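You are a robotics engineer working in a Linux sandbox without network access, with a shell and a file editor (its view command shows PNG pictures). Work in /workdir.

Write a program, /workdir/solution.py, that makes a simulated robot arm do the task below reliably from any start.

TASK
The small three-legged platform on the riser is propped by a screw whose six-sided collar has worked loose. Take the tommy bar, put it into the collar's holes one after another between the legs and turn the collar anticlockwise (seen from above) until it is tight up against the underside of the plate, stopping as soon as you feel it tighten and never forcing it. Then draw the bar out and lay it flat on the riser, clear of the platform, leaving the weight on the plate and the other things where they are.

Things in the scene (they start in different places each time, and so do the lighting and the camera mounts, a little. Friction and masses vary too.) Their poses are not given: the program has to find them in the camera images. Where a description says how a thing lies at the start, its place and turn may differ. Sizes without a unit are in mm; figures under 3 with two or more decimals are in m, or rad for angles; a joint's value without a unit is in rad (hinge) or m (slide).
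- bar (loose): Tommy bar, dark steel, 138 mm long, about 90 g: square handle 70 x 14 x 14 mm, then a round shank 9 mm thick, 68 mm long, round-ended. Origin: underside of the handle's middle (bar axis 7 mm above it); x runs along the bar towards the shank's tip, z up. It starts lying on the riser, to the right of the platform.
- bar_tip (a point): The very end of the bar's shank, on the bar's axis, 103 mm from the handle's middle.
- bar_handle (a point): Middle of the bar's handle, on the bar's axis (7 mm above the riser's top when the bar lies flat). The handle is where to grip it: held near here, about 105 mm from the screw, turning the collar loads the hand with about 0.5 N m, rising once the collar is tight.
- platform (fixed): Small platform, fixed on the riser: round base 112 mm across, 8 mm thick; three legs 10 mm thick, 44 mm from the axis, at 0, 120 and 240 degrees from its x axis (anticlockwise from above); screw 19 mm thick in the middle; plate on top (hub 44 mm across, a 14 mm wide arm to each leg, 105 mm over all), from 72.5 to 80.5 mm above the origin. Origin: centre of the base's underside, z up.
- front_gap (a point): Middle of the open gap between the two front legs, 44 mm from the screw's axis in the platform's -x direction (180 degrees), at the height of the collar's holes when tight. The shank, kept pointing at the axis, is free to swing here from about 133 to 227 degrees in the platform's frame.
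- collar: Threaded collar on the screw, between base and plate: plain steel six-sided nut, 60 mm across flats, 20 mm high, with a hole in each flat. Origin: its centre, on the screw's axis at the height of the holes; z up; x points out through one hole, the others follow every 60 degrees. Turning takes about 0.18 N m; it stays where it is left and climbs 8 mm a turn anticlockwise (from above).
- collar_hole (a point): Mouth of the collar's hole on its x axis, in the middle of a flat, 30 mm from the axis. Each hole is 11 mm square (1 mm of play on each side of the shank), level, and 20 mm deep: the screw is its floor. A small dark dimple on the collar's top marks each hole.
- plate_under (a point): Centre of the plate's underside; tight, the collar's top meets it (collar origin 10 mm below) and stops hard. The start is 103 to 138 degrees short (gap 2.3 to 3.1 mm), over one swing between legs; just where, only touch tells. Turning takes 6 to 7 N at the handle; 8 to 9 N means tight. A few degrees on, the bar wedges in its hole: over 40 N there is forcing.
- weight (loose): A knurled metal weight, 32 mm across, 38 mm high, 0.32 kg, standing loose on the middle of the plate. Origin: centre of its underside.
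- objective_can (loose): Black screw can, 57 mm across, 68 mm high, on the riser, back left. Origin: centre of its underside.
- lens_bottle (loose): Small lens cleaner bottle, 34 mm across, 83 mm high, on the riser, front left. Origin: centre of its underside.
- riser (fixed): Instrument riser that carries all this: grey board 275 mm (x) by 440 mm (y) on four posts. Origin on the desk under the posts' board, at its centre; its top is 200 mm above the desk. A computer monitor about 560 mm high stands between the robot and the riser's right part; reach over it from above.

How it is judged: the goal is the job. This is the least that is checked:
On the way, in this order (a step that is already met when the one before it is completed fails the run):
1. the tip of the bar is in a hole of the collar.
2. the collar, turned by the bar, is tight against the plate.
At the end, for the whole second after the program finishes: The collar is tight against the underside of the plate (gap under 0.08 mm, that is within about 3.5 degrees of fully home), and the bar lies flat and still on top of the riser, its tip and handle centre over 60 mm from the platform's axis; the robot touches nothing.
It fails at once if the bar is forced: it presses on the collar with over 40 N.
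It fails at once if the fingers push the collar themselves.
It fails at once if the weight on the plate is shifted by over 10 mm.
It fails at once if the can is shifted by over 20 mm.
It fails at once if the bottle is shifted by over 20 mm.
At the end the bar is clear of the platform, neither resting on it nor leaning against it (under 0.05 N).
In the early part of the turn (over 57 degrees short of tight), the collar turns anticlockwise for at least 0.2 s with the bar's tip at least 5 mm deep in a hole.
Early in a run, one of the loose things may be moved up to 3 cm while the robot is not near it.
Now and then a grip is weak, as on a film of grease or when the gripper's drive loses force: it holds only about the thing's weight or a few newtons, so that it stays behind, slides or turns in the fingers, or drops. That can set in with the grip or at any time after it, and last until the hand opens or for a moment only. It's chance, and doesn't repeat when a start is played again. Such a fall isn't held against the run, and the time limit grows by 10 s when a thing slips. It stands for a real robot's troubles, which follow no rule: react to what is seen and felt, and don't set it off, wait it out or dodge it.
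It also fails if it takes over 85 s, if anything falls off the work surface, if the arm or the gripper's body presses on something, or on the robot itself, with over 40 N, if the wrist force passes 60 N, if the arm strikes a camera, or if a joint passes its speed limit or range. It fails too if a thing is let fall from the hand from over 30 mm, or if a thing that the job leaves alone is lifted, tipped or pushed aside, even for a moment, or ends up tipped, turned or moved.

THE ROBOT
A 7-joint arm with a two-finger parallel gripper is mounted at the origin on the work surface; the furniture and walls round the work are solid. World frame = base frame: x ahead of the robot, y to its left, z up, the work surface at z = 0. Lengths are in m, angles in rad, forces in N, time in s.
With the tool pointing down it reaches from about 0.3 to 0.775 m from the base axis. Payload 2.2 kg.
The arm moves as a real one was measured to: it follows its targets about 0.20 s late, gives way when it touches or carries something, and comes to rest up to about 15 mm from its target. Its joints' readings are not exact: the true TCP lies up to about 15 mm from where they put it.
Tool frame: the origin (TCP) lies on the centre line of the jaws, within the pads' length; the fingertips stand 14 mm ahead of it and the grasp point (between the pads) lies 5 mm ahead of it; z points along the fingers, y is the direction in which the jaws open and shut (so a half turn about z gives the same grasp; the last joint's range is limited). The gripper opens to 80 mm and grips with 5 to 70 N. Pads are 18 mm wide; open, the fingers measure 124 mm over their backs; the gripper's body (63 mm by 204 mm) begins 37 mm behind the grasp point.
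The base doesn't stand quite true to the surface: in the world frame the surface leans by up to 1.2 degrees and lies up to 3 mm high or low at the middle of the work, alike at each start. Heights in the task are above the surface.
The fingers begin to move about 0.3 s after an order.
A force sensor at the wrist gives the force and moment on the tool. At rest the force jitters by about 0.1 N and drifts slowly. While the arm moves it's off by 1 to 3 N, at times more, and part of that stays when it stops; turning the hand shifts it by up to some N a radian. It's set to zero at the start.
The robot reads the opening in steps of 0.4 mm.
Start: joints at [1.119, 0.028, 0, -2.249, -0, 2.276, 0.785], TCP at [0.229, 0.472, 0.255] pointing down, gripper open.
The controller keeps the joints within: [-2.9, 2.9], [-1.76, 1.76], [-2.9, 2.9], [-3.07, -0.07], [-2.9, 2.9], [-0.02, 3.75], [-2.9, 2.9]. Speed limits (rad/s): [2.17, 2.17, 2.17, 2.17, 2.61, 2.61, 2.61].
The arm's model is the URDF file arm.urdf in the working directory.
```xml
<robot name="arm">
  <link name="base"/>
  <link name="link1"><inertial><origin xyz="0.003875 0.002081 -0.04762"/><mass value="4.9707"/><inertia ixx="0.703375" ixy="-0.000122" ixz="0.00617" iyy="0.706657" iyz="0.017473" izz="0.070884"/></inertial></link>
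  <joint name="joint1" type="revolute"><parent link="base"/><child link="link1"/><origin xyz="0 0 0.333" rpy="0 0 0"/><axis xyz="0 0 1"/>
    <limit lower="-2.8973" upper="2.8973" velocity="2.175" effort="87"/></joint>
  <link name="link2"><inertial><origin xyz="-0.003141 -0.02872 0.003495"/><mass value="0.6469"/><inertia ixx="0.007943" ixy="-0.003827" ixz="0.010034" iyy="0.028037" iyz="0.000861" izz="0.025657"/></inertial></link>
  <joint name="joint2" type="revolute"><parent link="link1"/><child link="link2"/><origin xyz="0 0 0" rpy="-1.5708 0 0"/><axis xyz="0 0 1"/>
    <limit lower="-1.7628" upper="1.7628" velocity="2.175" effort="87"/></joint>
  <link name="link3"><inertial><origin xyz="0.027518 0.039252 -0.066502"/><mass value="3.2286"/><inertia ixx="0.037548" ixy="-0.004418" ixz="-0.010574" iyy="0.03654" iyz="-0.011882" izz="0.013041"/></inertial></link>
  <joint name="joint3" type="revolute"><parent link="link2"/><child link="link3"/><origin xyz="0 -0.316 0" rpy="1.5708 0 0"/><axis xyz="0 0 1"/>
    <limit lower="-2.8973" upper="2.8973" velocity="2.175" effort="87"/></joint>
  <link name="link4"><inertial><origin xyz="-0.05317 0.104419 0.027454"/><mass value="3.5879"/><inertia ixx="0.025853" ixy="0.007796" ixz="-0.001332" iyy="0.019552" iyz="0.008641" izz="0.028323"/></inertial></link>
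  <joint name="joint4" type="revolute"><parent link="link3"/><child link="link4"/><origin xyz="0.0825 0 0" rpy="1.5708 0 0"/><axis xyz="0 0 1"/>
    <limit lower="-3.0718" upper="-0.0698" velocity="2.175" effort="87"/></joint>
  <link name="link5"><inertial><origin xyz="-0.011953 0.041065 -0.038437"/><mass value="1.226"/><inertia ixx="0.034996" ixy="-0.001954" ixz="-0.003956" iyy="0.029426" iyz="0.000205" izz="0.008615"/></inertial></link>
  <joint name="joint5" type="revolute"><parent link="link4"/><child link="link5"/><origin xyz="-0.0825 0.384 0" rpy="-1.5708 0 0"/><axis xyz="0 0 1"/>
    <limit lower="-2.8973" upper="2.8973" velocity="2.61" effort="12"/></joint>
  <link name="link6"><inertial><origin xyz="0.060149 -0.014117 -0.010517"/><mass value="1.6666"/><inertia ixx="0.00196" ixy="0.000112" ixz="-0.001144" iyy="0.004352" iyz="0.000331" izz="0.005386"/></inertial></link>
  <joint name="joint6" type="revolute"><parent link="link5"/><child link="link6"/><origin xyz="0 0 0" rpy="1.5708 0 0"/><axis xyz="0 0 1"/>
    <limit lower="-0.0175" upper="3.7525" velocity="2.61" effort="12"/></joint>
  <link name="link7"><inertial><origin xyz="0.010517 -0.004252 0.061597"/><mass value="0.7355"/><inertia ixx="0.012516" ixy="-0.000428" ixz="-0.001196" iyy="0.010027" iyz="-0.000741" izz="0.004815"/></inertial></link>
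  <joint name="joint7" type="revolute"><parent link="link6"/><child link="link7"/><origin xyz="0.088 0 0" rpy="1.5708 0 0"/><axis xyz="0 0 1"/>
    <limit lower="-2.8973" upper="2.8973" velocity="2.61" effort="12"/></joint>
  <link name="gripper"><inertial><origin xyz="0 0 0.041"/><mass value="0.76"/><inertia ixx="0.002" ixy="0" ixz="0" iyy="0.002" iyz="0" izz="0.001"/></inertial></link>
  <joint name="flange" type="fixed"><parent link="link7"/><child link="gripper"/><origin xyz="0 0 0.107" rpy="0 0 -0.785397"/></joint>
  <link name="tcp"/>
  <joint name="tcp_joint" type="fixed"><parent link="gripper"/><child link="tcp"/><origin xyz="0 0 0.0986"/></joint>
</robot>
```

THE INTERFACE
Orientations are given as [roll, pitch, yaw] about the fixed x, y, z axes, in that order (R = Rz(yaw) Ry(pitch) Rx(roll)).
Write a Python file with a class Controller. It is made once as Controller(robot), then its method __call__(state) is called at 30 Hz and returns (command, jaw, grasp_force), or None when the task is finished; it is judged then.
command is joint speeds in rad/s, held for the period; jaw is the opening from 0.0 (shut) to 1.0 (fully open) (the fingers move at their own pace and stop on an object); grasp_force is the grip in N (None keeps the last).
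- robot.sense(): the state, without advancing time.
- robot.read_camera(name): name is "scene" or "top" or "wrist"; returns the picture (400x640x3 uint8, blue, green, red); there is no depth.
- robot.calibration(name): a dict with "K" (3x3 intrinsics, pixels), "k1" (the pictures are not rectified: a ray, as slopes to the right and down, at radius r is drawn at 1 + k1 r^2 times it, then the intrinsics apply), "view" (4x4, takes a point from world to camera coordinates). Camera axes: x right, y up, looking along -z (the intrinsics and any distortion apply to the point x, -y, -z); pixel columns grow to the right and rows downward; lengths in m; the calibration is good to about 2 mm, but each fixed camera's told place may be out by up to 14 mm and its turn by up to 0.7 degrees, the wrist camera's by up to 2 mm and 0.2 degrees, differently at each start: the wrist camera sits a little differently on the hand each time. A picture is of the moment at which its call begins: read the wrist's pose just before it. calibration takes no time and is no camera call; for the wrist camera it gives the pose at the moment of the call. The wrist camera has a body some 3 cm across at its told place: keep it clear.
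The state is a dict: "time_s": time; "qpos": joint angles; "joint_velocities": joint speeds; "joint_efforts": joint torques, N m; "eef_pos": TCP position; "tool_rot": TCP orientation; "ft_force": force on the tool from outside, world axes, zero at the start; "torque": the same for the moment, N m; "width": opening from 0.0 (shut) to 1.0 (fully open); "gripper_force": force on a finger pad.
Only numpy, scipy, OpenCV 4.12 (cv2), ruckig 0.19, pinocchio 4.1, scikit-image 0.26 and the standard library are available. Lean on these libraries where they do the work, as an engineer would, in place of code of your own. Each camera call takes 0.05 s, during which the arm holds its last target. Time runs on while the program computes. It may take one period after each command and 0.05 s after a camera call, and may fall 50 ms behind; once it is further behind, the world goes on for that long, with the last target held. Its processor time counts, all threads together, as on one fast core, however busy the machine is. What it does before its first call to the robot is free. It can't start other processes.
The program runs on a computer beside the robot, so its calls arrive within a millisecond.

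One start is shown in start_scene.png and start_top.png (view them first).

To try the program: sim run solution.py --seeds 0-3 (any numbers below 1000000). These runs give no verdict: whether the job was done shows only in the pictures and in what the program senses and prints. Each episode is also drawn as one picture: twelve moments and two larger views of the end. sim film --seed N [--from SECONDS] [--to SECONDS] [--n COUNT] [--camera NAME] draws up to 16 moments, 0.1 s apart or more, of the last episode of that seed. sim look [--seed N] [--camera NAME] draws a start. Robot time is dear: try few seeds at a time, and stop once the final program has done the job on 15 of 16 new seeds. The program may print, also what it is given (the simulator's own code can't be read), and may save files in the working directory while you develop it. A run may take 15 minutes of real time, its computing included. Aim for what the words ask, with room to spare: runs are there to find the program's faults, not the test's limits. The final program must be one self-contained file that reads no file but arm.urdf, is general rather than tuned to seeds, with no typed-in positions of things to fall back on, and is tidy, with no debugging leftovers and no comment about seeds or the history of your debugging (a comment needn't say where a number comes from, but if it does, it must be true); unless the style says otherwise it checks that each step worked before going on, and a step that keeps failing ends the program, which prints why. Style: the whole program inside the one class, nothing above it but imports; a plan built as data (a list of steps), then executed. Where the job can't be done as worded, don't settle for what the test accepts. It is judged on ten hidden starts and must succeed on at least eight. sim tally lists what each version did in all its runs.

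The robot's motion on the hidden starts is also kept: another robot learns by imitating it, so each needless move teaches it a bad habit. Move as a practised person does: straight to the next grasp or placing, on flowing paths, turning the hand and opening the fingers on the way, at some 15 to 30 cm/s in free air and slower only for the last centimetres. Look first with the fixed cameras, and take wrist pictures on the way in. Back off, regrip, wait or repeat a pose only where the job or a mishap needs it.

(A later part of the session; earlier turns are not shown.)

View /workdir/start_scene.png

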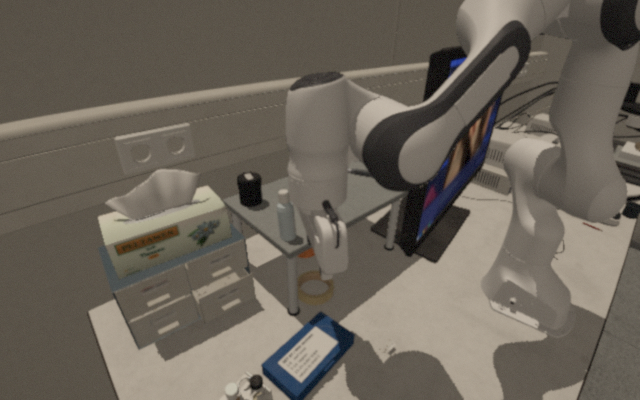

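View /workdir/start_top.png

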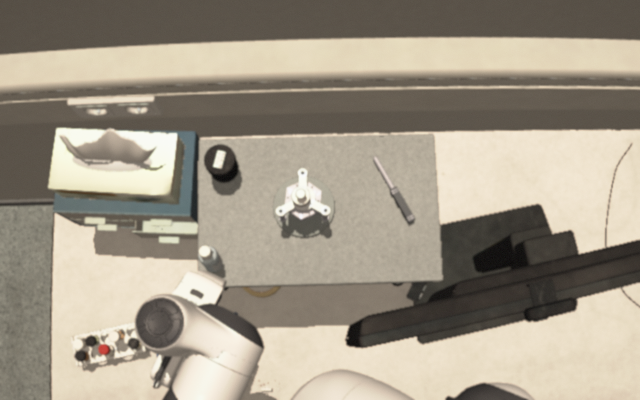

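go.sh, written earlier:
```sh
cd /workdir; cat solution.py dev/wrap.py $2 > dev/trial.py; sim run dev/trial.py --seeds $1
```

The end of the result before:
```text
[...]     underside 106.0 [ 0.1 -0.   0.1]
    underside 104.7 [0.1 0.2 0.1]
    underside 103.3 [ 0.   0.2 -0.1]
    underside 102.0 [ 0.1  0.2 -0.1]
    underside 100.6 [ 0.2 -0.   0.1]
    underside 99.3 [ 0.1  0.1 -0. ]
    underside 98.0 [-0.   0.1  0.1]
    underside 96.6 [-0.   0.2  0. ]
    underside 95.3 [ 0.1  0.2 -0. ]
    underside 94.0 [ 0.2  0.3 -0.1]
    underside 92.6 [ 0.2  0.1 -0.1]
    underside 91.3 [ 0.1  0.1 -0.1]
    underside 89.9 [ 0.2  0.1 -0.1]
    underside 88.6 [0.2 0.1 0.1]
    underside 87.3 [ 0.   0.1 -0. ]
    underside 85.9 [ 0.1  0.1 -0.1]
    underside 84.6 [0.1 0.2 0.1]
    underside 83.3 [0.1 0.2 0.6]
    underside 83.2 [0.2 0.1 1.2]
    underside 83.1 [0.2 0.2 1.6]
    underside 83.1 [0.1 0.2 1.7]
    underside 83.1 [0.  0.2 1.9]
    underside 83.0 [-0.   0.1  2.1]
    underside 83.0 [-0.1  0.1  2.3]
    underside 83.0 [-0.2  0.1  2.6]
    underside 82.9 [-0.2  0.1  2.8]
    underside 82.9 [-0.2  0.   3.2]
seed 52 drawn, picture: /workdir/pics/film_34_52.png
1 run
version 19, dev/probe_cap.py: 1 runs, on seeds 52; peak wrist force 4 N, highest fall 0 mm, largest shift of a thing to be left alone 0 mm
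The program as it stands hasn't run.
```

```bash
cd /workdir && cat > dev/e59.py <<'EOF'
from dev.ed import Ed
e=Ed()
e.rep('''    BOTTLE_TOP = 0.103  # with its cap
''','''    BOTTLE_CAP = 0.103  # where the cameras see it; to the touch the bottle is 83 mm high
''')
e.rep("self.RISER_TOP + self.BOTTLE_TOP]","self.RISER_TOP + self.BOTTLE_CAP]")
e.rep('''        shapes = {"can": ((0.025, 0.03), (0.052, 0.031)),
                  "bottle": ((0.02, 0.017), (0.045, 0.017), (0.063, 0.017), (self.BOTTLE_TOP - 0.01, 0.011))}
''','''        shapes = {"can": ((0.025, 0.03), (0.052, 0.031)), "bottle": ((0.02, 0.017), (0.05, 0.017), (0.07, 0.019))}
''')
e.rep("13), 0.8, to_work)","13), 0.78, to_work)")
e.save()
EOF
python -m dev.e59; python -m dev.a58 >/dev/null; python -m dev.a63
python - <<'EOF'
import pickle,numpy as np,pinocchio as pin
from solution import Controller as C
for n,b in((29,[-.0941,.0787]),(9,[-.111,.105]),(27,[-.096,.075])):
    log,pics,(wm,ta)=pickle.load(open('dev/runs/%03d.pkl'%n,'rb'));c=C(None);c.top_axis=ta;c.cal=log[-1]['cal'];c.duct=.1;c.loose={'bottle':np.array(b)}
    B=c._balls()[1];G=np.array([[c._hand_room(c._hand(l['st']['qpos'],c.cal),.014,B[[k]]) for k in range(3)] for l in log]);print(n,G.min(0)*1e3)
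EOF
```

```text
dev/looks/208.png there is no room for the hand at the bar's place None {'can': array([ 86., 178.]), 'bottle': array([-69., 175.])}
dev/looks/209.png the can, the bottle or the monitor leaves no room to swing the bar from hole to hole -0.010844523111138551 {'can': array([108.,  81.]), 'bottle': array([-84.,  88.])}
dev/looks/229.png the can, the bottle or the monitor leaves no room to swing the bar from hole to hole -0.01783087563383428 {'can': array([ -32., -103.]), 'bottle': array([-147.,   29.])}
dev/looks/234.png the can, the bottle or the monitor leaves no room to swing the bar from hole to hole -0.013448486011722542 {'can': array([79., 86.]), 'bottle': array([-118.,   72.])}
dev/looks/268.png the can, the bottle or the monitor leaves no room to swing the bar from hole to hole -0.016198348517755774 {'can': array([-102.,   58.]), 'bottle': array([-137.,  126.])}
dev/looks/275.png the can, the bottle or the monitor leaves no room to swing the bar from hole to hole -0.027342894471543047 {'can': array([-119.,  -31.]), 'bottle': array([-126.,   52.])}
dev/looks/319.png the can, the bottle or the monitor leaves no room to swing the bar from hole to hole -0.01742897595384037 {'can': array([-93., -76.]), 'bottle': array([-147.,   84.])}
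dev/looks/335.png the can, the bottle or the monitor leaves no room to swing the bar from hole to hole -0.01341461346140995 {'can': array([75., 87.]), 'bottle': array([-114.,   75.])}
dev/looks/338.png the can, the bottle or the monitor leaves no room to swing the bar from hole to hole -0.02464198762746549 {'can': array([-122.,   46.]), 'bottle': array([-104.,  -55.])}
dev/looks/342.png the can, the bottle or the monitor leaves no room to swing the bar from hole to hole -0.01103873840327248 {'can': array([ 44., 100.]), 'bottle': array([-149.,   88.])}
232 [486. 325.] yaw -3 bar [ -69. -248.] 30 grip 88 open 40 mon 22 hand 86 | lean,first,last [-18.  18. -20. -25.  36.] room -7.2 (mon 26.4) can [48. 95.] bottle [-92.  78.] laymon 22
345 [492. 319.] yaw -4 bar [ -79. -214.] 30 grip 88 open 40 mon 36 hand 84 | lean,first,last [-18.  18. -20. -26.  36.] room -5.6 (mon 25.9) can [-64. 101.] bottle [-135.   88.] laymon 36
329 [488. 201.] yaw 11 bar [ -33. -123.] 20 grip 88 open 46 mon 15 hand 8 | lean,first,last [  0.  44. -25. -31.  30.] room -5.3 (mon -5.6) can [ 18. 172.] bottle [-151.  209.] laymon 15
222 [458. 334.] yaw 12 bar [ -13. -209.] 30 grip 88 open 40 mon 41 hand 48 | lean,first,last [-18.  18. -20. -10.  51.] room -3.4 (mon 11.2) can [64. 87.] bottle [-122.   59.] laymon 41
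294 [488. 319.] yaw -1 bar [ -24. -178.] 20 grip 88 open 40 mon 43 hand 21 | lean,first,last [  0.   0.   0. -23.  39.] room -1.8 (mon 24.7) can [ 35. 110.] bottle [-146.   87.] laymon 43
220 [499. 202.] yaw 14 bar [ -74. -136.] 25 grip 88 open 40 mon 14 hand 26 | lean,first,last [  0.   0.   0. -28.  53.] room -0.9 (mon -0.9) can [ 30. 224.] bottle [-148.  221.] laymon 14
242 [471. 320.] yaw -4 bar [ -17. -219.] 25 grip 88 open 40 mon 27 hand 45 | lean,first,last [-18.  18. -20. -26.  35.] room 1.2 (mon 12.3) can [56. 91.] bottle [-90.  90.] laymon 27
_35 [450. 222.] yaw 13 bar [ -30. -127.] 15 grip 96 open 46 mon 28 hand 12 | lean,first,last [  0.  44. -25. -29.  32.] room 2.4 (mon 2.3) can [ 80. 150.] bottle [-117.  187.] laymon 28
_19 [451. 350.] yaw -6 bar [  19. -206.] 30 grip 88 open 40 mon 45 hand 33 | lean,first,last [-18.  18. -20. -28.  33.] room 2.5 (mon 22.0) can [75. 75.] bottle [-111.  104.] laymon 45
_20 [462. 314.] yaw 5 bar [ -13. -213.] 20 grip 88 open 40 mon 27 hand 48 | lean,first,last [  0.  15.   3. -17.  44.] room 4.6 (mon 6.5) can [ 61. 102.] bottle [-112.   90.] laymon 27
263 [481. 291.] yaw 4 bar [  -7. -166.] 30 grip 88 open 40 mon 36 hand 7 | lean,first,last [  0.   0.   0. -20.  43.] room 5.7 (mon 5.6) can [ 64. 113.] bottle [-91.  93.] laymon 36
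289 [489. 310.] yaw -4 bar [ -40. -214.] 35 grip 88 open 40 mon 27 hand 54 | lean,first,last [-18.  18. -20. -25.  36.] room 6.2 (mon 17.4) can [ 42. 115.] bottle [-139.  103.] laymon 27
312 [456. 280.] yaw -8 bar [   3. -163.] 25 grip 88 open 40 mon 34 hand 16 | lean,first,last [  0.  26.   3. -30.  31.] room 6.5 (mon 6.7) can [ 47. 124.] bottle [-76. 108.] laymon 34
346 [504. 316.] yaw -6 bar [ -53. -193.] 30 grip 88 open 40 mon 39 hand 51 | lean,first,last [  0.   0.   0. -28.  34.] room 6.9 (mon 36.8) can [ 36. 104.] bottle [-172.  108.] laymon 39
327 [479. 318.] yaw -6 bar [ -25. -189.] 30 grip 88 open 40 mon 41 hand 35 | lean,first,last [-18.  18. -20. -27.  34.] room 7.1 (mon 17.8) can [ 48. 109.] bottle [-103.  107.] laymon 41
241 [460. 327.] yaw 1 bar [ -17. -193.] 45 grip 88 open 40 mon 47 hand 52 | lean,first,last [-18.  18. -20. -21.  40.] room 7.4 (mon 7.8) can [76. 95.] bottle [-127.   94.] laymon 47
_29 [431. 314.] yaw -3 bar [   9. -240.] 35 grip 88 open 40 mon 17 hand 63 | lean,first,last [  0.  15.   3. -24.  37.] room 7.8 (mon 13.0) can [66. 94.] bottle [-84. 102.] laymon 17
210 [449. 256.] yaw 6 bar [ 36. -99.] 50 grip 114 open 62 mon 41 hand 4 | lean,first,last [  0.  44. -10. -36.  34.] room 12.0 (mon 12.0) can [ 46. 171.] bottle [-118.  156.] laymon 41
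Counter({' [  0.  26. ': 82, ' [  0.   0. ': 43, ' [  0.  15. ': 30, ' [  0.  35. ': 13, ' [-18.  18. ': 11, ' [  0.  44. ': 10, ' [-18.  33. ': 1})
29 [29.39760421  5.12257804 -2.64781489]
9 [43.36394724 16.09687361  0.90051819]
27 [29.2188174  11.1572114  -0.29729137]
```

```bash
cd /workdir && cp solution.py dev/solution_pre_skew.py && cat > dev/e60.py <<'EOF'
from dev.ed import Ed
e=Ed()
e.rep("        self.roll, self.lean, self.lean_from, self.hole, self.misses = 0.0, 0.0, 0.0, None, 0\n","        self.skew = self.roll = self.lean = self.lean_from = 0.0\n        self.hole, self.misses = None, 0\n")
e.between("    def _at_hole(self","    def _latest(self",'''    def _along(self, heading, height):
        """The bar's line through the middle of the hole with this heading, skewed by as much as has been chosen."""
        aside = (self.MOUTH_RADIUS + self.TIP_IN) / 2 * (self._ahead(heading + self.skew) - self._ahead(heading))
        return dict(aim=self.axis + aside + [0, 0, height], heading=heading + self.skew)

    def _at_hole(self, heading, back, height=None):
        line = self._along(heading, self._hole_height() if height is None else height)
        return dict(line, back=back, lean=self.lean, roll=self.roll, pitch=0.0)

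''')
e.rep("(self.HOLE_LAG, self.TIP_IN))]","(self.HOLE_LAG - self.skew, self.TIP_IN))]")
e.rep('''        bar = self._raised(self.axis, self.HOLE_HEIGHT) - np.outer(np.linspace(0.08, 0.175, 6), self._ahead(heading))
''','''        line = self._along(heading, self.HOLE_HEIGHT)
        bar = line["aim"] - np.outer(np.linspace(0.08, 0.175, 6), self._ahead(line["heading"]))
''')
e.rep('''        """The hand's tilt and the range of the hole's headings that keep clear of the monitor, can and bottle."""
''','''        """The hand's tilt and the range of the hole's headings that keep clear of the monitor, can and bottle.

        Where the bottle is in the way, the hand is rolled to the right and at last the bar is skewed in the hole.
        """
''')
e.rep('''        upright = [(0, 0, 0), *itertools.product([0], (15, 26, 35, 44), (-25, -10)), (0, 15, 3), (0, 26, 3)]
        to_the_right = [(roll, lean - roll, -20) for roll in (-18, -32) for lean in (0, 15, 26)]
        for tilts in (upright, to_the_right):
            for tilt in np.radians(tilts):
                self.roll, self.lean, self.lean_from = tilt
''','''        plain = [(0, 0, 0), *itertools.product([0], (15, 26, 35, 44), (-25, -10)), (0, 15, 3), (0, 26, 3)]
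        rolled = [(-18, 18, -20), (-18, 33, -20), (-18, 44, -20)]
        for skew, tilts, enough in ((0, plain, 0.008), (0, rolled, 0.004), (4, [plain[0], *rolled], -0.007)):
            for tilt in np.radians([(skew, *tilt) for tilt in tilts]):
                self.skew, self.roll, self.lean, self.lean_from = tilt
''')
e.rep('''            _, room, self.roll, self.lean, self.lean_from, self.first_heading, self.last_heading = max(choices)
            if room > 0.008:
                return
        if room < -0.008:
            raise self.Impasse("the can, the bottle or the monitor leaves no room to swing the bar from hole to hole")
''','''            _, room, *tilt, self.first_heading, self.last_heading = max(choices)
            self.skew, self.roll, self.lean, self.lean_from = tilt
            if room > enough:
                return
        raise self.Impasse("the can, the bottle or the monitor leaves no room to swing the bar from hole to hole")
''')
e.rep('''        self.hole = self.goal["heading"]
''','''        self.hole = self.goal["heading"] - self.skew
''')
e.rep('''        self._move(0.3, heading=self.hole + 0.02, aim=np.r_[self.axis[:2], self.goal["aim"][2]])
''','''        self._move(0.3, **self._along(self.hole + 0.02 * (not self.skew), self.goal["aim"][2] - self.axis[2]))
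''')
e.rep("self._move(0.3, heading=self.hole)\n","self._move(0.3, heading=self.hole + self.skew)\n")
e.rep("itertools.product((0, 0.008, 0.016, 0.026), (0,","itertools.product((0, 0.008, 0.016, 0.026, 0.036), (0,")
e.save()
s=open('dev/a63.py').read()
s=s.replace('room > 0.008"','room > enough"').replace("np.degrees([c.roll,","np.degrees([c.skew,c.roll,").replace("[1][:12]","[1][:17]").replace("r[0]<.008","r[0]<.006 or '[  4' in r[1]")
open('dev/a63.py','w').write(s)
s=open('dev/wrap.py').read().replace("for k in('lean',","for k in('skew','roll','lean',");open('dev/wrap.py','w').write(s)
EOF
python -m dev.e60; awk 'length>120' solution.py; python -m dev.a63
```

```text
dev/looks/229.png the can, the bottle or the monitor leaves no room to swing the bar from hole to hole -0.01418187404307349 {'can': array([ -32., -103.]), 'bottle': array([-147.,   29.])}
dev/looks/234.png the can, the bottle or the monitor leaves no room to swing the bar from hole to hole -0.009189189307239453 {'can': array([79., 86.]), 'bottle': array([-118.,   72.])}
dev/looks/268.png the can, the bottle or the monitor leaves no room to swing the bar from hole to hole -0.014606707263568438 {'can': array([-102.,   58.]), 'bottle': array([-137.,  126.])}
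dev/looks/275.png the can, the bottle or the monitor leaves no room to swing the bar from hole to hole -0.02732410690953701 {'can': array([-119.,  -31.]), 'bottle': array([-126.,   52.])}
dev/looks/319.png the can, the bottle or the monitor leaves no room to swing the bar from hole to hole -0.015602920498593995 {'can': array([-93., -76.]), 'bottle': array([-147.,   84.])}
dev/looks/338.png the can, the bottle or the monitor leaves no room to swing the bar from hole to hole -0.023193607025842812 {'can': array([-122.,   46.]), 'bottle': array([-104.,  -55.])}
335 [466. 314.] yaw -1 bar [ -11. -247.] 30 grip 88 open 40 mon 11 hand 48 | lean,first,last [  4. -18.  18. -20. -23.  38.] room -6.6 (mon 5.6) can [75. 87.] bottle [-114.   75.] laymon 11
329 [488. 201.] yaw 11 bar [ -33. -123.] 20 grip 88 open 46 mon 15 hand 8 | lean,first,last [  0.   0.  44. -25. -31.  30.] room -5.3 (mon -5.6) can [ 18. 172.] bottle [-151.  209.] laymon 15
209 [437. 319.] yaw -11 bar [  25. -181.] 30 grip 88 open 40 mon 44 hand 36 | lean,first,last [  4. -18.  18. -20. -33.  28.] room -4.7 (mon -4.1) can [108.  81.] bottle [-84.  88.] laymon 44
342 [489. 320.] yaw -5 bar [ -47. -162.] 30 grip 88 open 40 mon 56 hand 27 | lean,first,last [  4.   0.   0.   0. -26.  35.] room -3.2 (mon 26.3) can [ 44. 100.] bottle [-149.   88.] laymon 56
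232 [486. 325.] yaw -3 bar [ -69. -248.] 30 grip 88 open 40 mon 22 hand 86 | lean,first,last [  4. -18.  18. -20. -25.  36.] room -1.4 (mon 26.5) can [48. 95.] bottle [-92.  78.] laymon 22
220 [499. 202.] yaw 14 bar [ -74. -136.] 25 grip 88 open 40 mon 14 hand 26 | lean,first,last [  4.   0.   0.   0. -28.  53.] room -0.3 (mon -0.7) can [ 30. 224.] bottle [-148.  221.] laymon 14
345 [492. 319.] yaw -4 bar [ -79. -214.] 30 grip 88 open 40 mon 36 hand 84 | lean,first,last [  4. -18.  18. -20. -26.  36.] room -0.1 (mon 27.0) can [-64. 101.] bottle [-135.   88.] laymon 36
222 [458. 334.] yaw 12 bar [ -13. -209.] 30 grip 88 open 40 mon 41 hand 48 | lean,first,last [  4. -18.  18. -20. -10.  51.] room 1.6 (mon 11.2) can [64. 87.] bottle [-122.   59.] laymon 41
_35 [450. 222.] yaw 13 bar [ -30. -127.] 15 grip 96 open 46 mon 28 hand 12 | lean,first,last [  0.   0.  44. -25. -29.  32.] room 2.4 (mon 2.3) can [ 80. 150.] bottle [-117.  187.] laymon 28
_20 [462. 314.] yaw 5 bar [ -13. -213.] 20 grip 88 open 40 mon 27 hand 48 | lean,first,last [  0.   0.  15.   3. -17.  44.] room 4.6 (mon 6.5) can [ 61. 102.] bottle [-112.   90.] laymon 27
263 [481. 291.] yaw 4 bar [  -7. -166.] 30 grip 88 open 40 mon 36 hand 7 | lean,first,last [  0.   0.   0.   0. -20.  43.] room 5.7 (mon 5.6) can [ 64. 113.] bottle [-91.  93.] laymon 36
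294 [488. 319.] yaw -1 bar [ -24. -178.] 20 grip 88 open 40 mon 43 hand 21 | lean,first,last [  4. -18.  18. -20. -23.  39.] room 5.7 (mon 24.7) can [ 35. 110.] bottle [-146.   87.] laymon 43
242 [471. 320.] yaw -4 bar [ -17. -219.] 25 grip 88 open 40 mon 27 hand 45 | lean,first,last [  4. -18.  18. -20. -26.  35.] room 7.3 (mon 12.7) can [56. 91.] bottle [-90.  90.] laymon 27
_19 [451. 350.] yaw -6 bar [  19. -206.] 30 grip 88 open 40 mon 45 hand 33 | lean,first,last [  4. -18.  18. -20. -28.  33.] room 8.4 (mon 19.2) can [75. 75.] bottle [-111.  104.] laymon 45
305 [481. 253.] yaw 3 bar [ -31. -175.] 5 grip 88 open 40 mon 13 hand 24 | lean,first,last [  0.   0.  26. -10. -37.  24.] room 13.4 (mon 14.2) can [  4. 167.] bottle [-126.  148.] laymon 13
208 [460. 237.] yaw 3 bar [   9. -110.] 20 grip 124 open 80 mon 25 hand 4 | lean,first,last [  0.   0.  44. -25. -39.  27.] room 13.6 (mon 15.4) can [ 86. 178.] bottle [-69. 175.] laymon 31
273 [449. 267.] yaw 10 bar [  41. -136.] 50 grip 114 open 40 mon 32 hand 8 | lean,first,last [  0.   0.  35. -10. -32.  32.] room 13.6 (mon 14.3) can [ 67. 120.] bottle [-88. 143.] laymon 32
Counter({' [  0.   0.  26. ': 82, ' [  0.   0.   0. ': 41, ' [  0.   0.  15. ': 30, ' [  0.   0.  35. ': 14, ' [  0.   0.  44. ': 10, ' [  4. -18.  18. ': 8, ' [  0. -18.  18. ': 6, ' [  4.   0.   0. ': 2, ' [  0. -18.  33. ': 1})
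```

```bash
cd /workdir && sed -i 's/self.hole + 0.02 \* (not self.skew)/self.hole + max(0.02 - self.skew, 0)/' solution.py && sh dev/go.sh 342,335,208; sim tally | tail -2
```

```text
seed 342: ran (28.14 s, 0.19 s of it while the program computed)
  peaks (forces smoothed over 0.04 s; joint_speed as a share of its limit): {'wrist_N': 10.17, 'joint_speed': 0.76}
  printed:
       see_bar 3.5 True [ -59.6 -176.6    7.4] 26.9 room 71
       see_bar 4.2 True [ -60.2 -175.8    7. ] 29.4 room 66
       see_bar 26.7 True [ -59.9 -176.     7. ] 29.6 room 66
    Done: the collar is tight after 109 degrees and the bar is laid down.
    0.0_survey(0) 0.2_set_out(0) 3.5_reach(0) 5.2_grip(0) 5.5_carry(0) 7.7_insert(0) 8.8_turn(-0) 10.2_withdraw(11) 11.0_change_hole(11) 12.1_insert(11) 13.2_turn(12) 16.2_withdraw(69) 16.9_change_hole(69) 18.0_insert(69) 19.1_turn(69) 22.2_withdraw(109) 22.9_lay_down(109) 26.7_check_end(109) 26.7_check_end(109)
    shifts 5.9:0.02,-0.85 6.6:0.00,-0.40 7.1:0.07,0.37 8.8:0.00,-0.49 10.2:0.01,-1.33 10.9:-0.01,-0.47 11.8:0.01,0.10 13.2:0.10,-0.03 16.2:0.04,-0.85 16.8:0.03,0.03 17.7:0.01,0.30 19.1:0.11,0.11 22.2:0.06,0.58 22.9:0.03,0.04
    collar 2.4:0[25.8,25.8,25.7] 2.6:26[-0.3,-0.3,-0.5,-0.6] 2.8:26[-0.1,-0.1,-0.1,-0.2] 3.0:25[0.0,-0.1,0.0,-0.0,-0.1,-1.1] 3.3:25[-0.1,-0.1,0.1,-0.1,0.1,-0.5] 5.9:25[] 6.6:25[0.2,0.2,-0.3] 7.1:25[0.1] 8.8:*25[-0.1,-0.1,-0.3] 10.2:*-26[3.0,3.0] 10.9:*-23[] 11.8:-23[] 13.2:*-23[0.2] 16.2:*-26[0.8,1.8,1.0] 16.8:*-26[] 17.7:-26[] 19.1:*-26[0.2,-1.2,0.7] 22.2:*17[-2.6] 22.9:*15[]
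    hold [87.1 -0.3 10.4  0.7  0. ] cal [-0.2  0.4 -1.3 -0.   0.6  2.   1.1  0.3  0.7 -1.8 -1.8 -0.7 -0.3  0.7  0.5  8.4 10.2  1.2 -9.7 -4.5] [488.2 320.  201.2]
    innov 2.4:3/83.0 2.6:3/7.9 2.8:3/5.1 3.0:3/1.1 3.3:2/1.2 6.6:1/1.4 7.1:1/1.6 8.8:1/3.5 10.2:1/1.9 10.9:1/1.4 13.2:1/4.0 16.2:1/0.7 16.8:1/0.3 19.1:1/0.5 22.2:1/1.5 22.9:1/0.6
    swing [  4.    0.    0.    0.  -27.5  33.6] loose {'can': array([ 45. , 100.5]), 'bottle': array([-148.4,   90.7])} monitor [215.5 213.3] [ 16.1 -98.7]
    saved 30
seed 335: ran (30.52 s, 0.12 s of it while the program computed)
  peaks (forces smoothed over 0.04 s; joint_speed as a share of its limit): {'wrist_N': 9.82, 'joint_speed': 0.71}
  printed:
       see_bar 3.5 True [ -16.3 -227.1    6.8] 29.1 room 129
       see_bar 4.5 True [ -15.9 -228.     6.8] 29.4 room 129
       see_bar 29.2 True [ -15.8 -228.1    6.7] 29.5 room 129
    Done: the collar is tight after 127 degrees and the bar is laid down.
    0.0_survey(0) 0.2_set_out(0) 3.4_reach(0) 5.5_grip(0) 5.7_carry(0) 8.5_insert(0) 9.6_turn(0) 12.7_withdraw(59) 13.3_change_hole(59) 14.6_insert(59) 15.7_turn(59) 19.2_withdraw(119) 19.9_change_hole(119) 21.2_insert(119) 22.4_turn(119) 24.2_withdraw(127) 24.9_lay_down(127) 29.1_check_end(127) 29.2_check_end(127)
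    shifts 6.2:0.01,-0.03 7.4:0.01,-0.20 7.9:0.01,-0.16 9.6:0.01,-0.03 12.7:0.02,0.26 13.3:0.01,0.11 14.3:0.00,-0.02 15.7:0.02,-0.12 19.2:0.01,0.17 19.9:0.01,0.05 20.9:0.00,-0.06 22.4:0.01,-0.14 24.2:0.08,0.00 24.9:-0.00,-0.06
    collar 2.4:0[-18.1,-19.1,-19.1,-19.0] 2.6:-19[0.6,0.0,-0.1,-0.1] 2.8:-19[0.5,0.1,-0.1] 3.0:-19[-0.1,-0.2,0.6,0.2] 6.2:-19[] 7.4:-19[0.1,-0.1,-0.2,0.7] 7.9:-19[0.4] 9.6:*-19[0.2,0.5] 12.7:*-20[-0.2,0.3,-0.0] 13.3:*-20[] 14.3:-20[] 15.7:*-20[0.2,0.6] 19.2:*-21[0.3,0.8,0.4] 19.9:*-20[] 20.9:-20[] 22.4:*-20[0.4,0.8] 24.2:*-9[-2.3] 24.9:*-12[]
    hold [87.8 -0.2 10.7  1.5  0. ] cal [-0.7  0.1 -1.5 -0.6 -0.2  0.5  1.4  1.4  0.5 -0.6 -2.4  0.1 -1.4  1.6  0.6 -1.7 20.5  1.3 -1.2 -4.3] [465.4 322.8 201.3]
    innov 2.4:3/78.7 2.6:3/6.5 2.8:3/5.1 3.0:3/2.1 7.4:2/8.1 7.9:1/1.5 9.6:1/2.4 12.7:1/4.6 13.3:1/0.7 15.7:1/1.0 19.2:1/0.8 19.9:1/0.5 22.4:1/0.3 24.2:2/5.5
    swing [  4.  -18.   18.  -20.  -21.6  39.5] loose {'can': array([74.6, 89.1]), 'bottle': array([-116.8,   73. ])} monitor [217.  211.9] [  3.6 -99.9]
    saved 31
seed 208: ran (30.89 s, 0.06 s of it while the program computed)
  peaks (forces smoothed over 0.04 s; joint_speed as a share of its limit): {'wrist_N': 11.02, 'joint_speed': 0.67}
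  printed:
       see_bar 3.5 True [  23.  -138.5    7.2] 23.6 room 73
       see_bar 4.6 True [  23.4 -140.4    7.1] 22.7 room 76
       see_bar 29.5 True [  26.9 -148.1    7. ] 22.4 room 84
    Done: the collar is tight after 110 degrees and the bar is laid down.
    0.0_survey(0) 0.1_set_out(0) 3.4_reach(0) 5.6_grip(0) 6.3_carry(0) 8.9_insert(0) 10.0_turn(-1) 12.2_withdraw(29) 12.9_change_hole(29) 14.3_insert(29) 15.4_turn(29) 18.6_withdraw(88) 19.3_change_hole(88) 20.7_insert(88) 21.9_turn(88) 24.7_withdraw(110) 25.4_lay_down(110) 29.5_check_end(110) 29.5_check_end(110)
    shifts 6.8:0.01,-0.05 7.8:-0.01,0.30 8.3:-0.00,-0.35 10.0:0.00,-0.07 12.2:-0.08,0.38 12.9:-0.03,0.22 14.0:-0.01,0.12 15.4:0.01,-0.31 18.6:-0.06,0.30 19.3:-0.03,0.13 20.5:0.00,0.07 21.9:0.02,-0.31 24.7:-0.00,-0.24 25.4:-0.01,0.25
    collar 2.6:0[0.5,0.2] 2.8:0[0.2,-0.3] 3.0:0[0.1,0.0,0.8] 3.2:0[-0.2,-0.4,-0.4] 6.8:0[] 7.8:0[-0.2,0.3,-0.2] 8.3:0[0.1] 10.0:*0[-0.6] 12.2:*28[2.1,1.9] 12.9:*30[] 14.0:30[] 15.4:*30[0.3,0.2,0.3] 18.6:*27[0.8,0.6] 19.3:*28[] 20.5:28[] 21.9:*28[0.3,0.4,0.4] 24.7:*-8[-1.8] 25.4:*-10[]
    hold [86.8 -0.4 10.9 -1.9  0. ] cal [-0.2 -0.9 -0.5  0.8  0.4 -0.2 -0.1  0.1 -0.7 -1.3 -2.2  0.2  0.2 -2.2 -0.1  0.1  1.   2.1  0.7 -4.8] [453.2 242.7 202.1]
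    innov 2.6:3/20.4 2.8:3/2.1 3.0:3/2.1 3.2:3/2.9 7.8:2/14.0 10.0:2/4.3 12.2:1/7.8 12.9:1/0.3 15.4:1/1.9 18.6:1/0.1 19.3:1/0.6 21.9:1/0.3 24.7:2/1.8
    swing [  0.    0.   35.  -25.  -38.   27.2] loose {'can': array([ 84.2, 179.8]), 'bottle': array([-70.4, 176.6])} monitor [211.1 214.9] [ 16.7 -98.6]
    saved 32
seed 208 drawn, picture: /workdir/pics/film_37_208.png
seed 335 drawn, picture: /workdir/pics/film_37_335.png
seed 342 drawn, picture: /workdir/pics/film_37_342.png
3 run
version 20, dev/trial.py: 3 runs, on seeds 208,335,342; peak wrist force 11 N, highest fall 0 mm, largest shift of a thing to be left alone 1 mm
The program as it stands hasn't run.
```

```bash
cd /workdir && python - <<'EOF'
import pickle,numpy as np,pinocchio as pin
src=open('solution.py').read().replace("            if room > enough","            self.room=room\n            if room > enough");g={};exec(src,g);C=g['Controller']
np.set_printoptions(precision=1,suppress=True,linewidth=220)
for n,b,mon in((30,[-.1484,.0907],([.2155,.2133],[.161,-.987])),(31,[-.1168,.073],([.217,.2119],[.036,-.999])),(32,[-.0704,.1766],([.2111,.2149],[.167,-.986]))):
    log,pics,(wm,ta)=pickle.load(open('dev/runs/%03d.pkl'%n,'rb'));c=C(None);c.top_axis=ta;c.cal=log[-1]['cal'];c.duct=.1;c.loose={'bottle':np.array(b)};c.monitor=np.array(mon[0])-c.axis[:2],np.array(mon[1])
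    B=c._balls()[1];G=np.array([c._hand_room(c._hand(l['st']['qpos'],c.cal),.014,B) for l in log]);
    S=np.array([(np.linalg.norm((l['tip'][:3,3]-np.outer(np.linspace(.06,.138,20),l['tip'][:3,0]))[:,:2]-B[0,:2],axis=1)).min()-.024 if l['tip'][2,3]<.29 else 1 for l in log])
    c.goal=dict(log[170]['course'],hold=c._hold_at(.015));
    try: c._choose_swing()
    except Exception as e: print(e)
    print(n,'planned %.1f hand %.1f at %.1f, bar %.1f at %.1f'%(1e3*c.room,1e3*G.min(),log[G.argmin()]['st']['time_s'],1e3*S.min(),log[S.argmin()]['st']['time_s']))
EOF
```

View /workdir/pics/film_37_335.png

```text
30 planned -3.8 hand 11.9 at 0.4, bar 4.0 at 18.6
31 planned -6.7 hand -3.8 at 15.2, bar 9.7 at 16.0
32 planned 13.6 hand 16.5 at 14.7, bar 88.3 at 21.8
```

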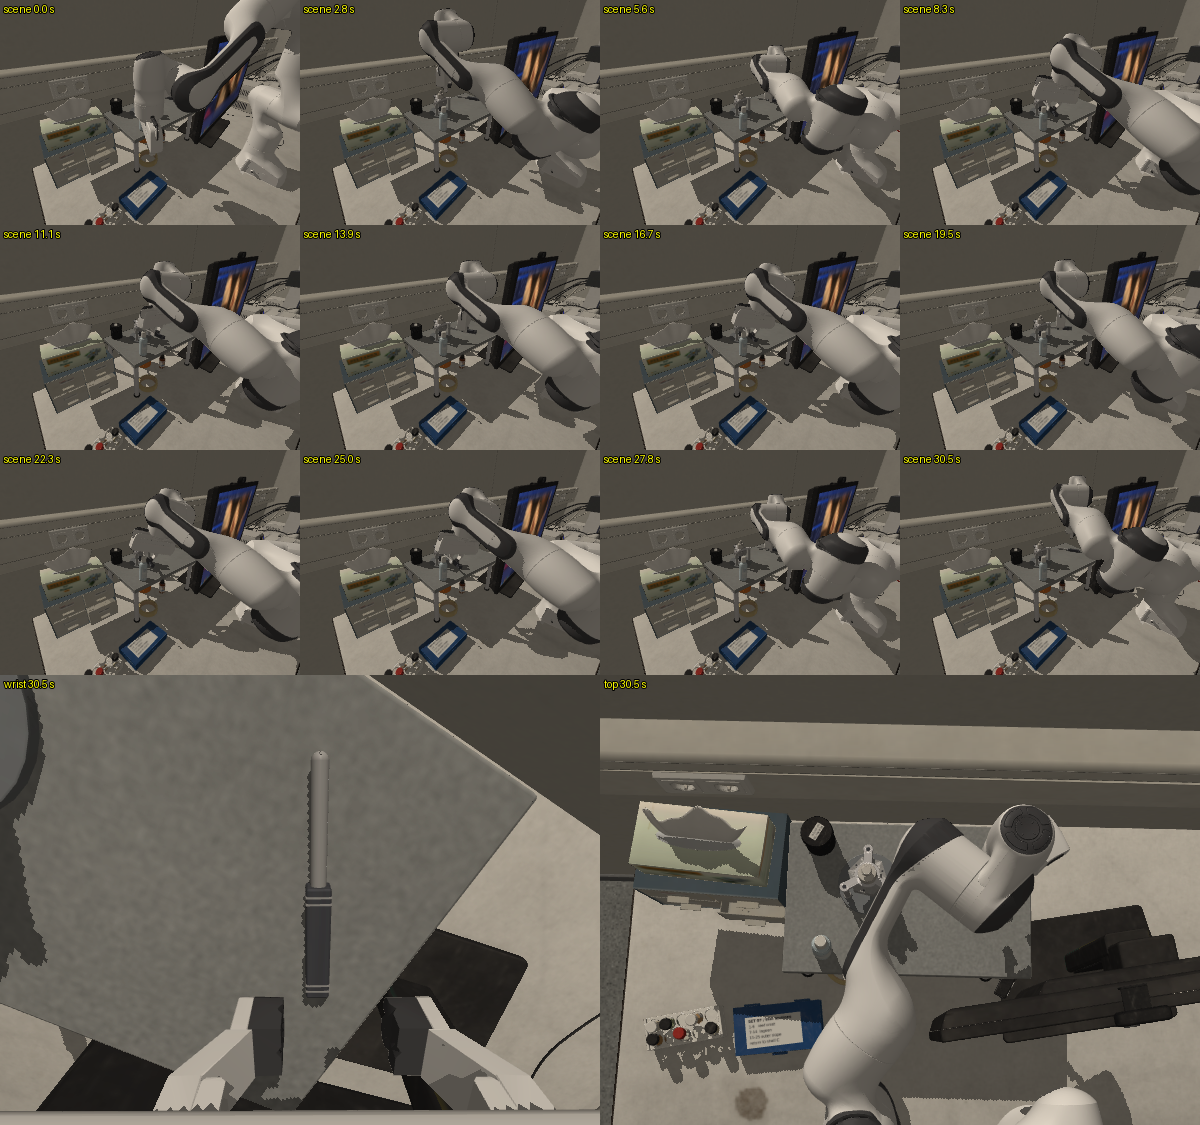

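```bash
cd /workdir && cat > dev/e61.py <<'EOF'
from dev.ed import Ed
e=Ed()
e.rep("(4, [plain[0], *rolled], -0.007))","(4, [plain[0], *rolled], -0.0055))")
e.rep('''        Where the bottle is in the way, the hand is rolled to the right and at last the bar is skewed in the hole.
''','''        Where the bottle is in the way, the hand is rolled to the right and at last the bar is skewed in the hole.
        The room is reckoned with generous shapes, so there is no touching until it is some millimetres below zero.
''')
e.rep('''        plain = [(0, 0, 0), *itertools''','''        # Tilts in degrees: roll, lean, and the heading from which the lean sets in.
        plain = [(0, 0, 0), *itertools''')
e.rep('''        """Where the can and the bottle stand, from the platform's axis."""''','''        """Where the can and the bottle stand, from the platform's axis; one that is hidden keeps its last place."""''')
e.save()
EOF
python -m dev.e61; awk 'length>120' solution.py; grep -n -A32 "def _choose_swing" solution.py; grep -n -A42 "def _survey" solution.py; grep -niE "seed|debug|todo|open\(" solution.py; sim run solution.py --seeds 1000-1003
```

```text
669:    def _choose_swing(self):
670-        """The hand's tilt and the range of the hole's headings that keep clear of the monitor, can and bottle.
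671-
672-        Where the bottle is in the way, the hand is rolled to the right and at last the bar is skewed in the hole.
673-        The room is reckoned with generous shapes, so there is no touching until it is some millimetres below zero.
674-        """
675-        headings = self.cal[self.YAW] + np.linspace(self.SWING[0], self.SWING[1] - self.HOLE_LAG, 11)
676-        fine = np.linspace(headings[0], headings[-1], 41)
677-        first, last = np.triu_indices(len(fine), np.searchsorted(fine - fine[0], self.HOLE_STEP + np.radians(1)))
678-        balls, choices = self._balls()[1], []
679-        # Tilts in degrees: roll, lean, and the heading from which the lean sets in.
680-        plain = [(0, 0, 0), *itertools.product([0], (15, 26, 35, 44), (-25, -10)), (0, 15, 3), (0, 26, 3)]
681-        rolled = [(-18, 18, -20), (-18, 33, -20), (-18, 44, -20)]
682-        for skew, tilts, enough in ((0, plain, 0.008), (0, rolled, 0.004), (4, [plain[0], *rolled], -0.0055)):
683-            for tilt in np.radians([(skew, *tilt) for tilt in tilts]):
684-                self.skew, self.roll, self.lean, self.lean_from = tilt
685-                rooms = np.interp(fine, headings, [self._swing_room(heading, balls) for heading in headings])
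686-                room = np.array([rooms[i:j + 1].min() for i, j in zip(first, last)])
687-                merit = 2 * np.minimum(room, 0.012) + 0.01 * (fine[last] - fine[first]) - 0.01 * self.lean ** 2
688-                best = merit.argmax()
689-                choices.append((merit[best], room[best], *tilt, fine[first[best]], fine[last[best]]))
690-            _, room, *tilt, self.first_heading, self.last_heading = max(choices)
691-            self.skew, self.roll, self.lean, self.lean_from = tilt
692-            if room > enough:
693-                return
694-        raise self.Impasse("the can, the bottle or the monitor leaves no room to swing the bar from hole to hole")
695-
696-    def _transfer(self, delay, **goal):
697-        """A stroke at carrying height, bowed away from the monitor if need be; returns the time at which it ends."""
698-        start, end = dict(self.goal), {**self.goal, **goal}
699-        span = np.linalg.norm(self._pose(end).translation - self._pose(start).translation)
700-        duration = max(0.7 + span / 0.27, 0.5 + abs(end["heading"] - start["heading"]) / 1.1)
701-        enough = min(0.014, self._monitor_room(self._pose(end)), self._monitor_room(self._pose(start))) - 0.001
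719:    def _survey(self):
720-        """Finds the things with the top camera."""
721-        view = self._picture("top", self._told_pose("top"))
722-        found = self._find_legs(view, self._under_camera(view, self.RISER_TOP + self.PLATE_TOP), (0.3, 0.45), 0.001)
723-        if found is None:
724-            raise self.Impasse("the platform is not to be seen")
725-        self.top_axis = np.r_[found[0][:2], self.RISER_TOP]
726-        self.cal = self.prior = np.r_[self.ARM_ERRORS, np.zeros(6), self.top_axis, found[1], 0.004]
727-        self.duct = self._find_duct(view, self.axis - [0, 0.18, 0]) - self.axis[0]
728-        bar = self._find_bar(view, self.axis + [self.duct - 0.13, -0.18, self.BAR_HALF], 0.13)
729-        if bar is None:
730-            raise self.Impasse("the bar is not to be seen")
731-        self.bar = bar[0] - self.axis, bar[1]
732-        end, way = self._find_monitor(view)
733-        self.monitor = end - self.axis[:2], way
734-        self._see_loose_things(view)
735-        self._take_over_arm()
736-        yield from self._tick()
737-
738-    def _take_over_arm(self):
739-        """Starts the coordinates and the servo from where the arm stands."""
740-        self.state = self.robot.sense()
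741-        q, hold = self.state["qpos"], self._hold_at(self.GRIP_AHEAD)
742-        told = pin.SE3(pin.rpy.rpyToMatrix(self.state["tool_rot"]), self.state["eef_pos"])
743-        self.wrist_mount = (self._told_pose("wrist") * told).inverse()
744-        self.goal = self._over(told.act(np.array([0, 0, hold[2]])), self.state["tool_rot"][2], hold)
745-        self.goal.update(elbow=0.0, arm=np.zeros(9))
746-        self.shoulder_start, self.target = q[:2], q
747-        self.history, self.period = deque([(self.now - self.DT, q)], 8), self.DT
748-
749-    def _see_loose_things(self, view):
750-        """Where the can and the bottle stand, from the platform's axis; one that is hidden keeps its last place."""
751-        axis = self.top_axis[:2]
752-        anywhere = [-0.04, 0.06], np.array([0.15, 0.21])
753-        near, half = (self.loose["can"], 0.04) if "can" in self.loose else anywhere
754-        can = self._find_can(view, axis + near, half)
755-        if can is not None:
756-            self.loose["can"] = can - axis
757-        others = [(axis, 0.062)] + ([(axis + self.loose["can"], 0.035)] if "can" in self.loose else [])
758-        near, half = (self.loose["bottle"], 0.055) if "bottle" in self.loose else anywhere
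759-        bottle = self._find_bottle(view, axis + near, half, others)
760-        if bottle is not None:
761-            self.loose["bottle"] = bottle - axis
seed 1000: ran (6.57 s, 0.16 s of it while the program computed)
  peaks (forces smoothed over 0.04 s; joint_speed as a share of its limit): {'wrist_N': 2.9, 'joint_speed': 0.78}
  printed:
    reach: the can, the bottle or the monitor leaves no room to swing the bar from hole to hole; giving up.
seed 1001: ran (39.03 s, 0.09 s of it while the program computed)
  peaks (forces smoothed over 0.04 s; joint_speed as a share of its limit): {'wrist_N': 10.68, 'joint_speed': 0.67}
  printed:
    carry: the bar has moved in the fingers; recovering.
    Done: the collar is tight after 130 degrees and the bar is laid down.
seed 1002: ran (30.43 s, 0.07 s of it while the program computed)
  peaks (forces smoothed over 0.04 s; joint_speed as a share of its limit): {'wrist_N': 9.99, 'joint_speed': 0.68}
  printed:
    Done: the collar is tight after 118 degrees and the bar is laid down.
seed 1003: ran (30.97 s, 0.08 s of it while the program computed)
  peaks (forces smoothed over 0.04 s; joint_speed as a share of its limit): {'wrist_N': 10.08, 'joint_speed': 0.7}
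  printed:
    Done: the collar is tight after 113 degrees and the bar is laid down.
seed 1000 drawn, picture: /workdir/pics/film_41_1000.png
seed 1001 drawn, picture: /workdir/pics/film_41_1001.png
seed 1002 drawn, picture: /workdir/pics/film_41_1002.png
seed 1003 drawn, picture: /workdir/pics/film_41_1003.png
4 run
```

View /workdir/pics/film_41_1000.png

```bash
cd /workdir && sim tally | tail -2; sim film --seed 1001 --from 5.2 --to 8.6 --n 12 --camera wrist; sim look --seed 1000 --camera top
```

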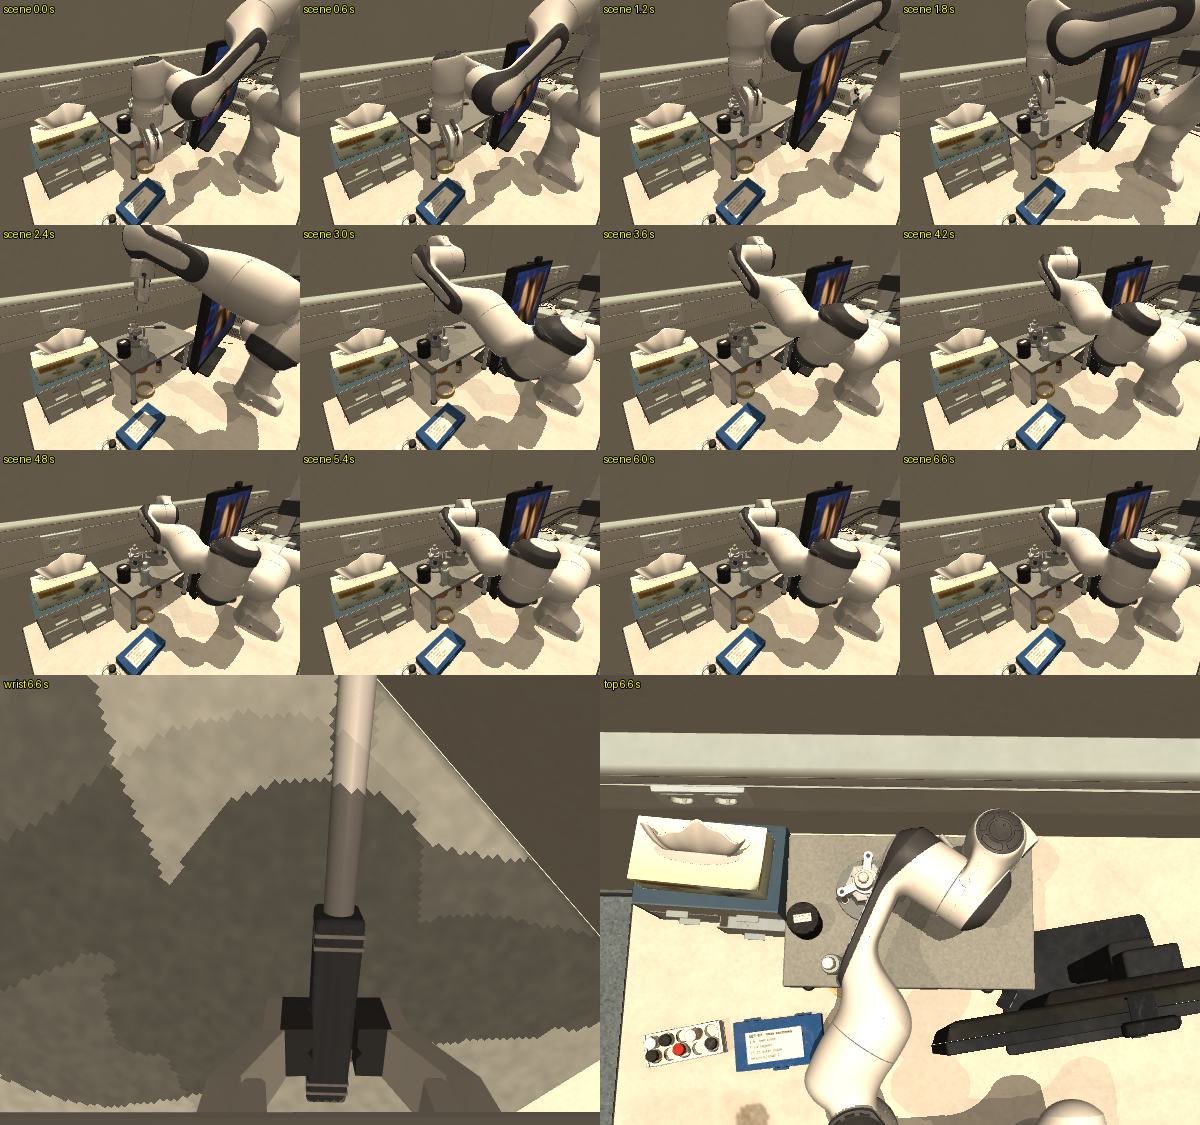

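```text
version 20, dev/trial.py: 3 runs, on seeds 208,335,342; peak wrist force 11 N, highest fall 0 mm, largest shift of a thing to be left alone 1 mm
version 21, solution.py as it stands: 4 runs, on seeds 1000-1003; peak wrist force 11 N, highest fall 1 mm, largest shift of a thing to be left alone 0 mm
picture: /workdir/pics/part_5_1001.png
picture: /workdir/pics/look_202.png
```

View /workdir/pics/look_202.png

View /workdir/pics/part_5_1001.png

```bash
cd /workdir && python - <<'EOF'
import pickle,glob,cv2,numpy as np,pinocchio as pin
src=open('solution.py').read().replace("            if room > enough","            print(room,np.degrees([*tilt,self.first_heading,self.last_heading]))\n            if room > enough");g={};exec(src,g);C=g['Controller']
np.set_printoptions(precision=1,suppress=True,linewidth=220)
cal=pickle.load(open(glob.glob('dev/probe_*.pkl')[0],'rb'))['top'][1]
c=C(None);v=c.View(cv2.imread('pics/look_202.png',0).astype(np.float32),cal['K'],cal['k1'],pin.SE3(np.diag([1.,-1,-1,1])@cal['view']))
fd=c._find_legs(v,c._under_camera(v,.2805),(.3,.45),.001);c.top_axis=np.r_[fd[0][:2],.2];c.cal=np.r_[np.zeros(15),c.top_axis,fd[1],0]
c.duct=c._find_duct(v,c.axis-[0,.18,0])-c.axis[0];b=c._find_bar(v,c.axis+[c.duct-.13,-.18,.007],.13);c.bar=b[0]-c.axis,b[1];e,w=c._find_monitor(v);c.monitor=e-c.axis[:2],w;c._see_loose_things(v)
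c.cal[15:17]+=np.array([.213,.211])-e
print(c.axis*1e3,np.degrees(fd[1]),c.bar[0]*1e3,np.degrees(b[1]),{k:v*1e3 for k,v in c.loose.items()})
c.goal,op=c._choose_place(c.bar);print(c.goal['hold']*1e3)
try:c._choose_swing()
except Exception as e: print(e)
c.goal['hold']=c._hold_at(.015)
try:c._choose_swing()
except Exception as e: print(e)
EOF
```

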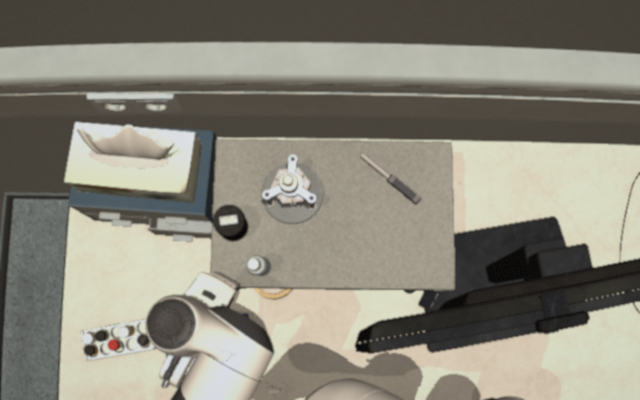

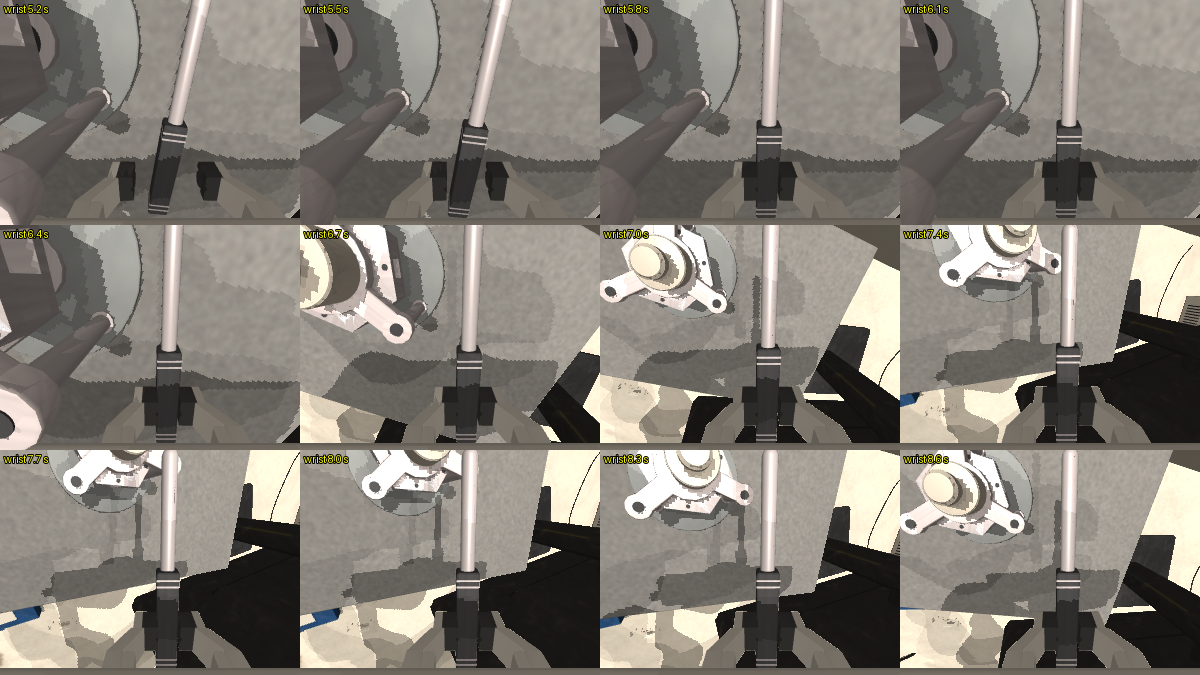

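```text
[465.1 324.4 200. ] -4.765374189319321 [   2.1 -203.3    7. ] 49.99999999999999 {'can': array([-62.7, 104.2]), 'bottle': array([-138.5,   60.3])}
[88.   0.  10.8  0.   0. ]
-0.018450559387730357 [  0.    0.    0.    0.  -42.7  34.7]
-0.018450559387730357 [  0.    0.    0.    0.  -42.7  34.7]
-0.015043533641390047 [  4.    0.    0.    0.  -42.7  34.7]
the can, the bottle or the monitor leaves no room to swing the bar from hole to hole
-0.018450559387730357 [  0.    0.    0.    0.  -42.7  34.7]
-0.018450559387730357 [  0.    0.    0.    0.  -42.7  34.7]
-0.015043533641390047 [  4.    0.    0.    0.  -42.7  34.7]
the can, the bottle or the monitor leaves no room to swing the bar from hole to hole
```

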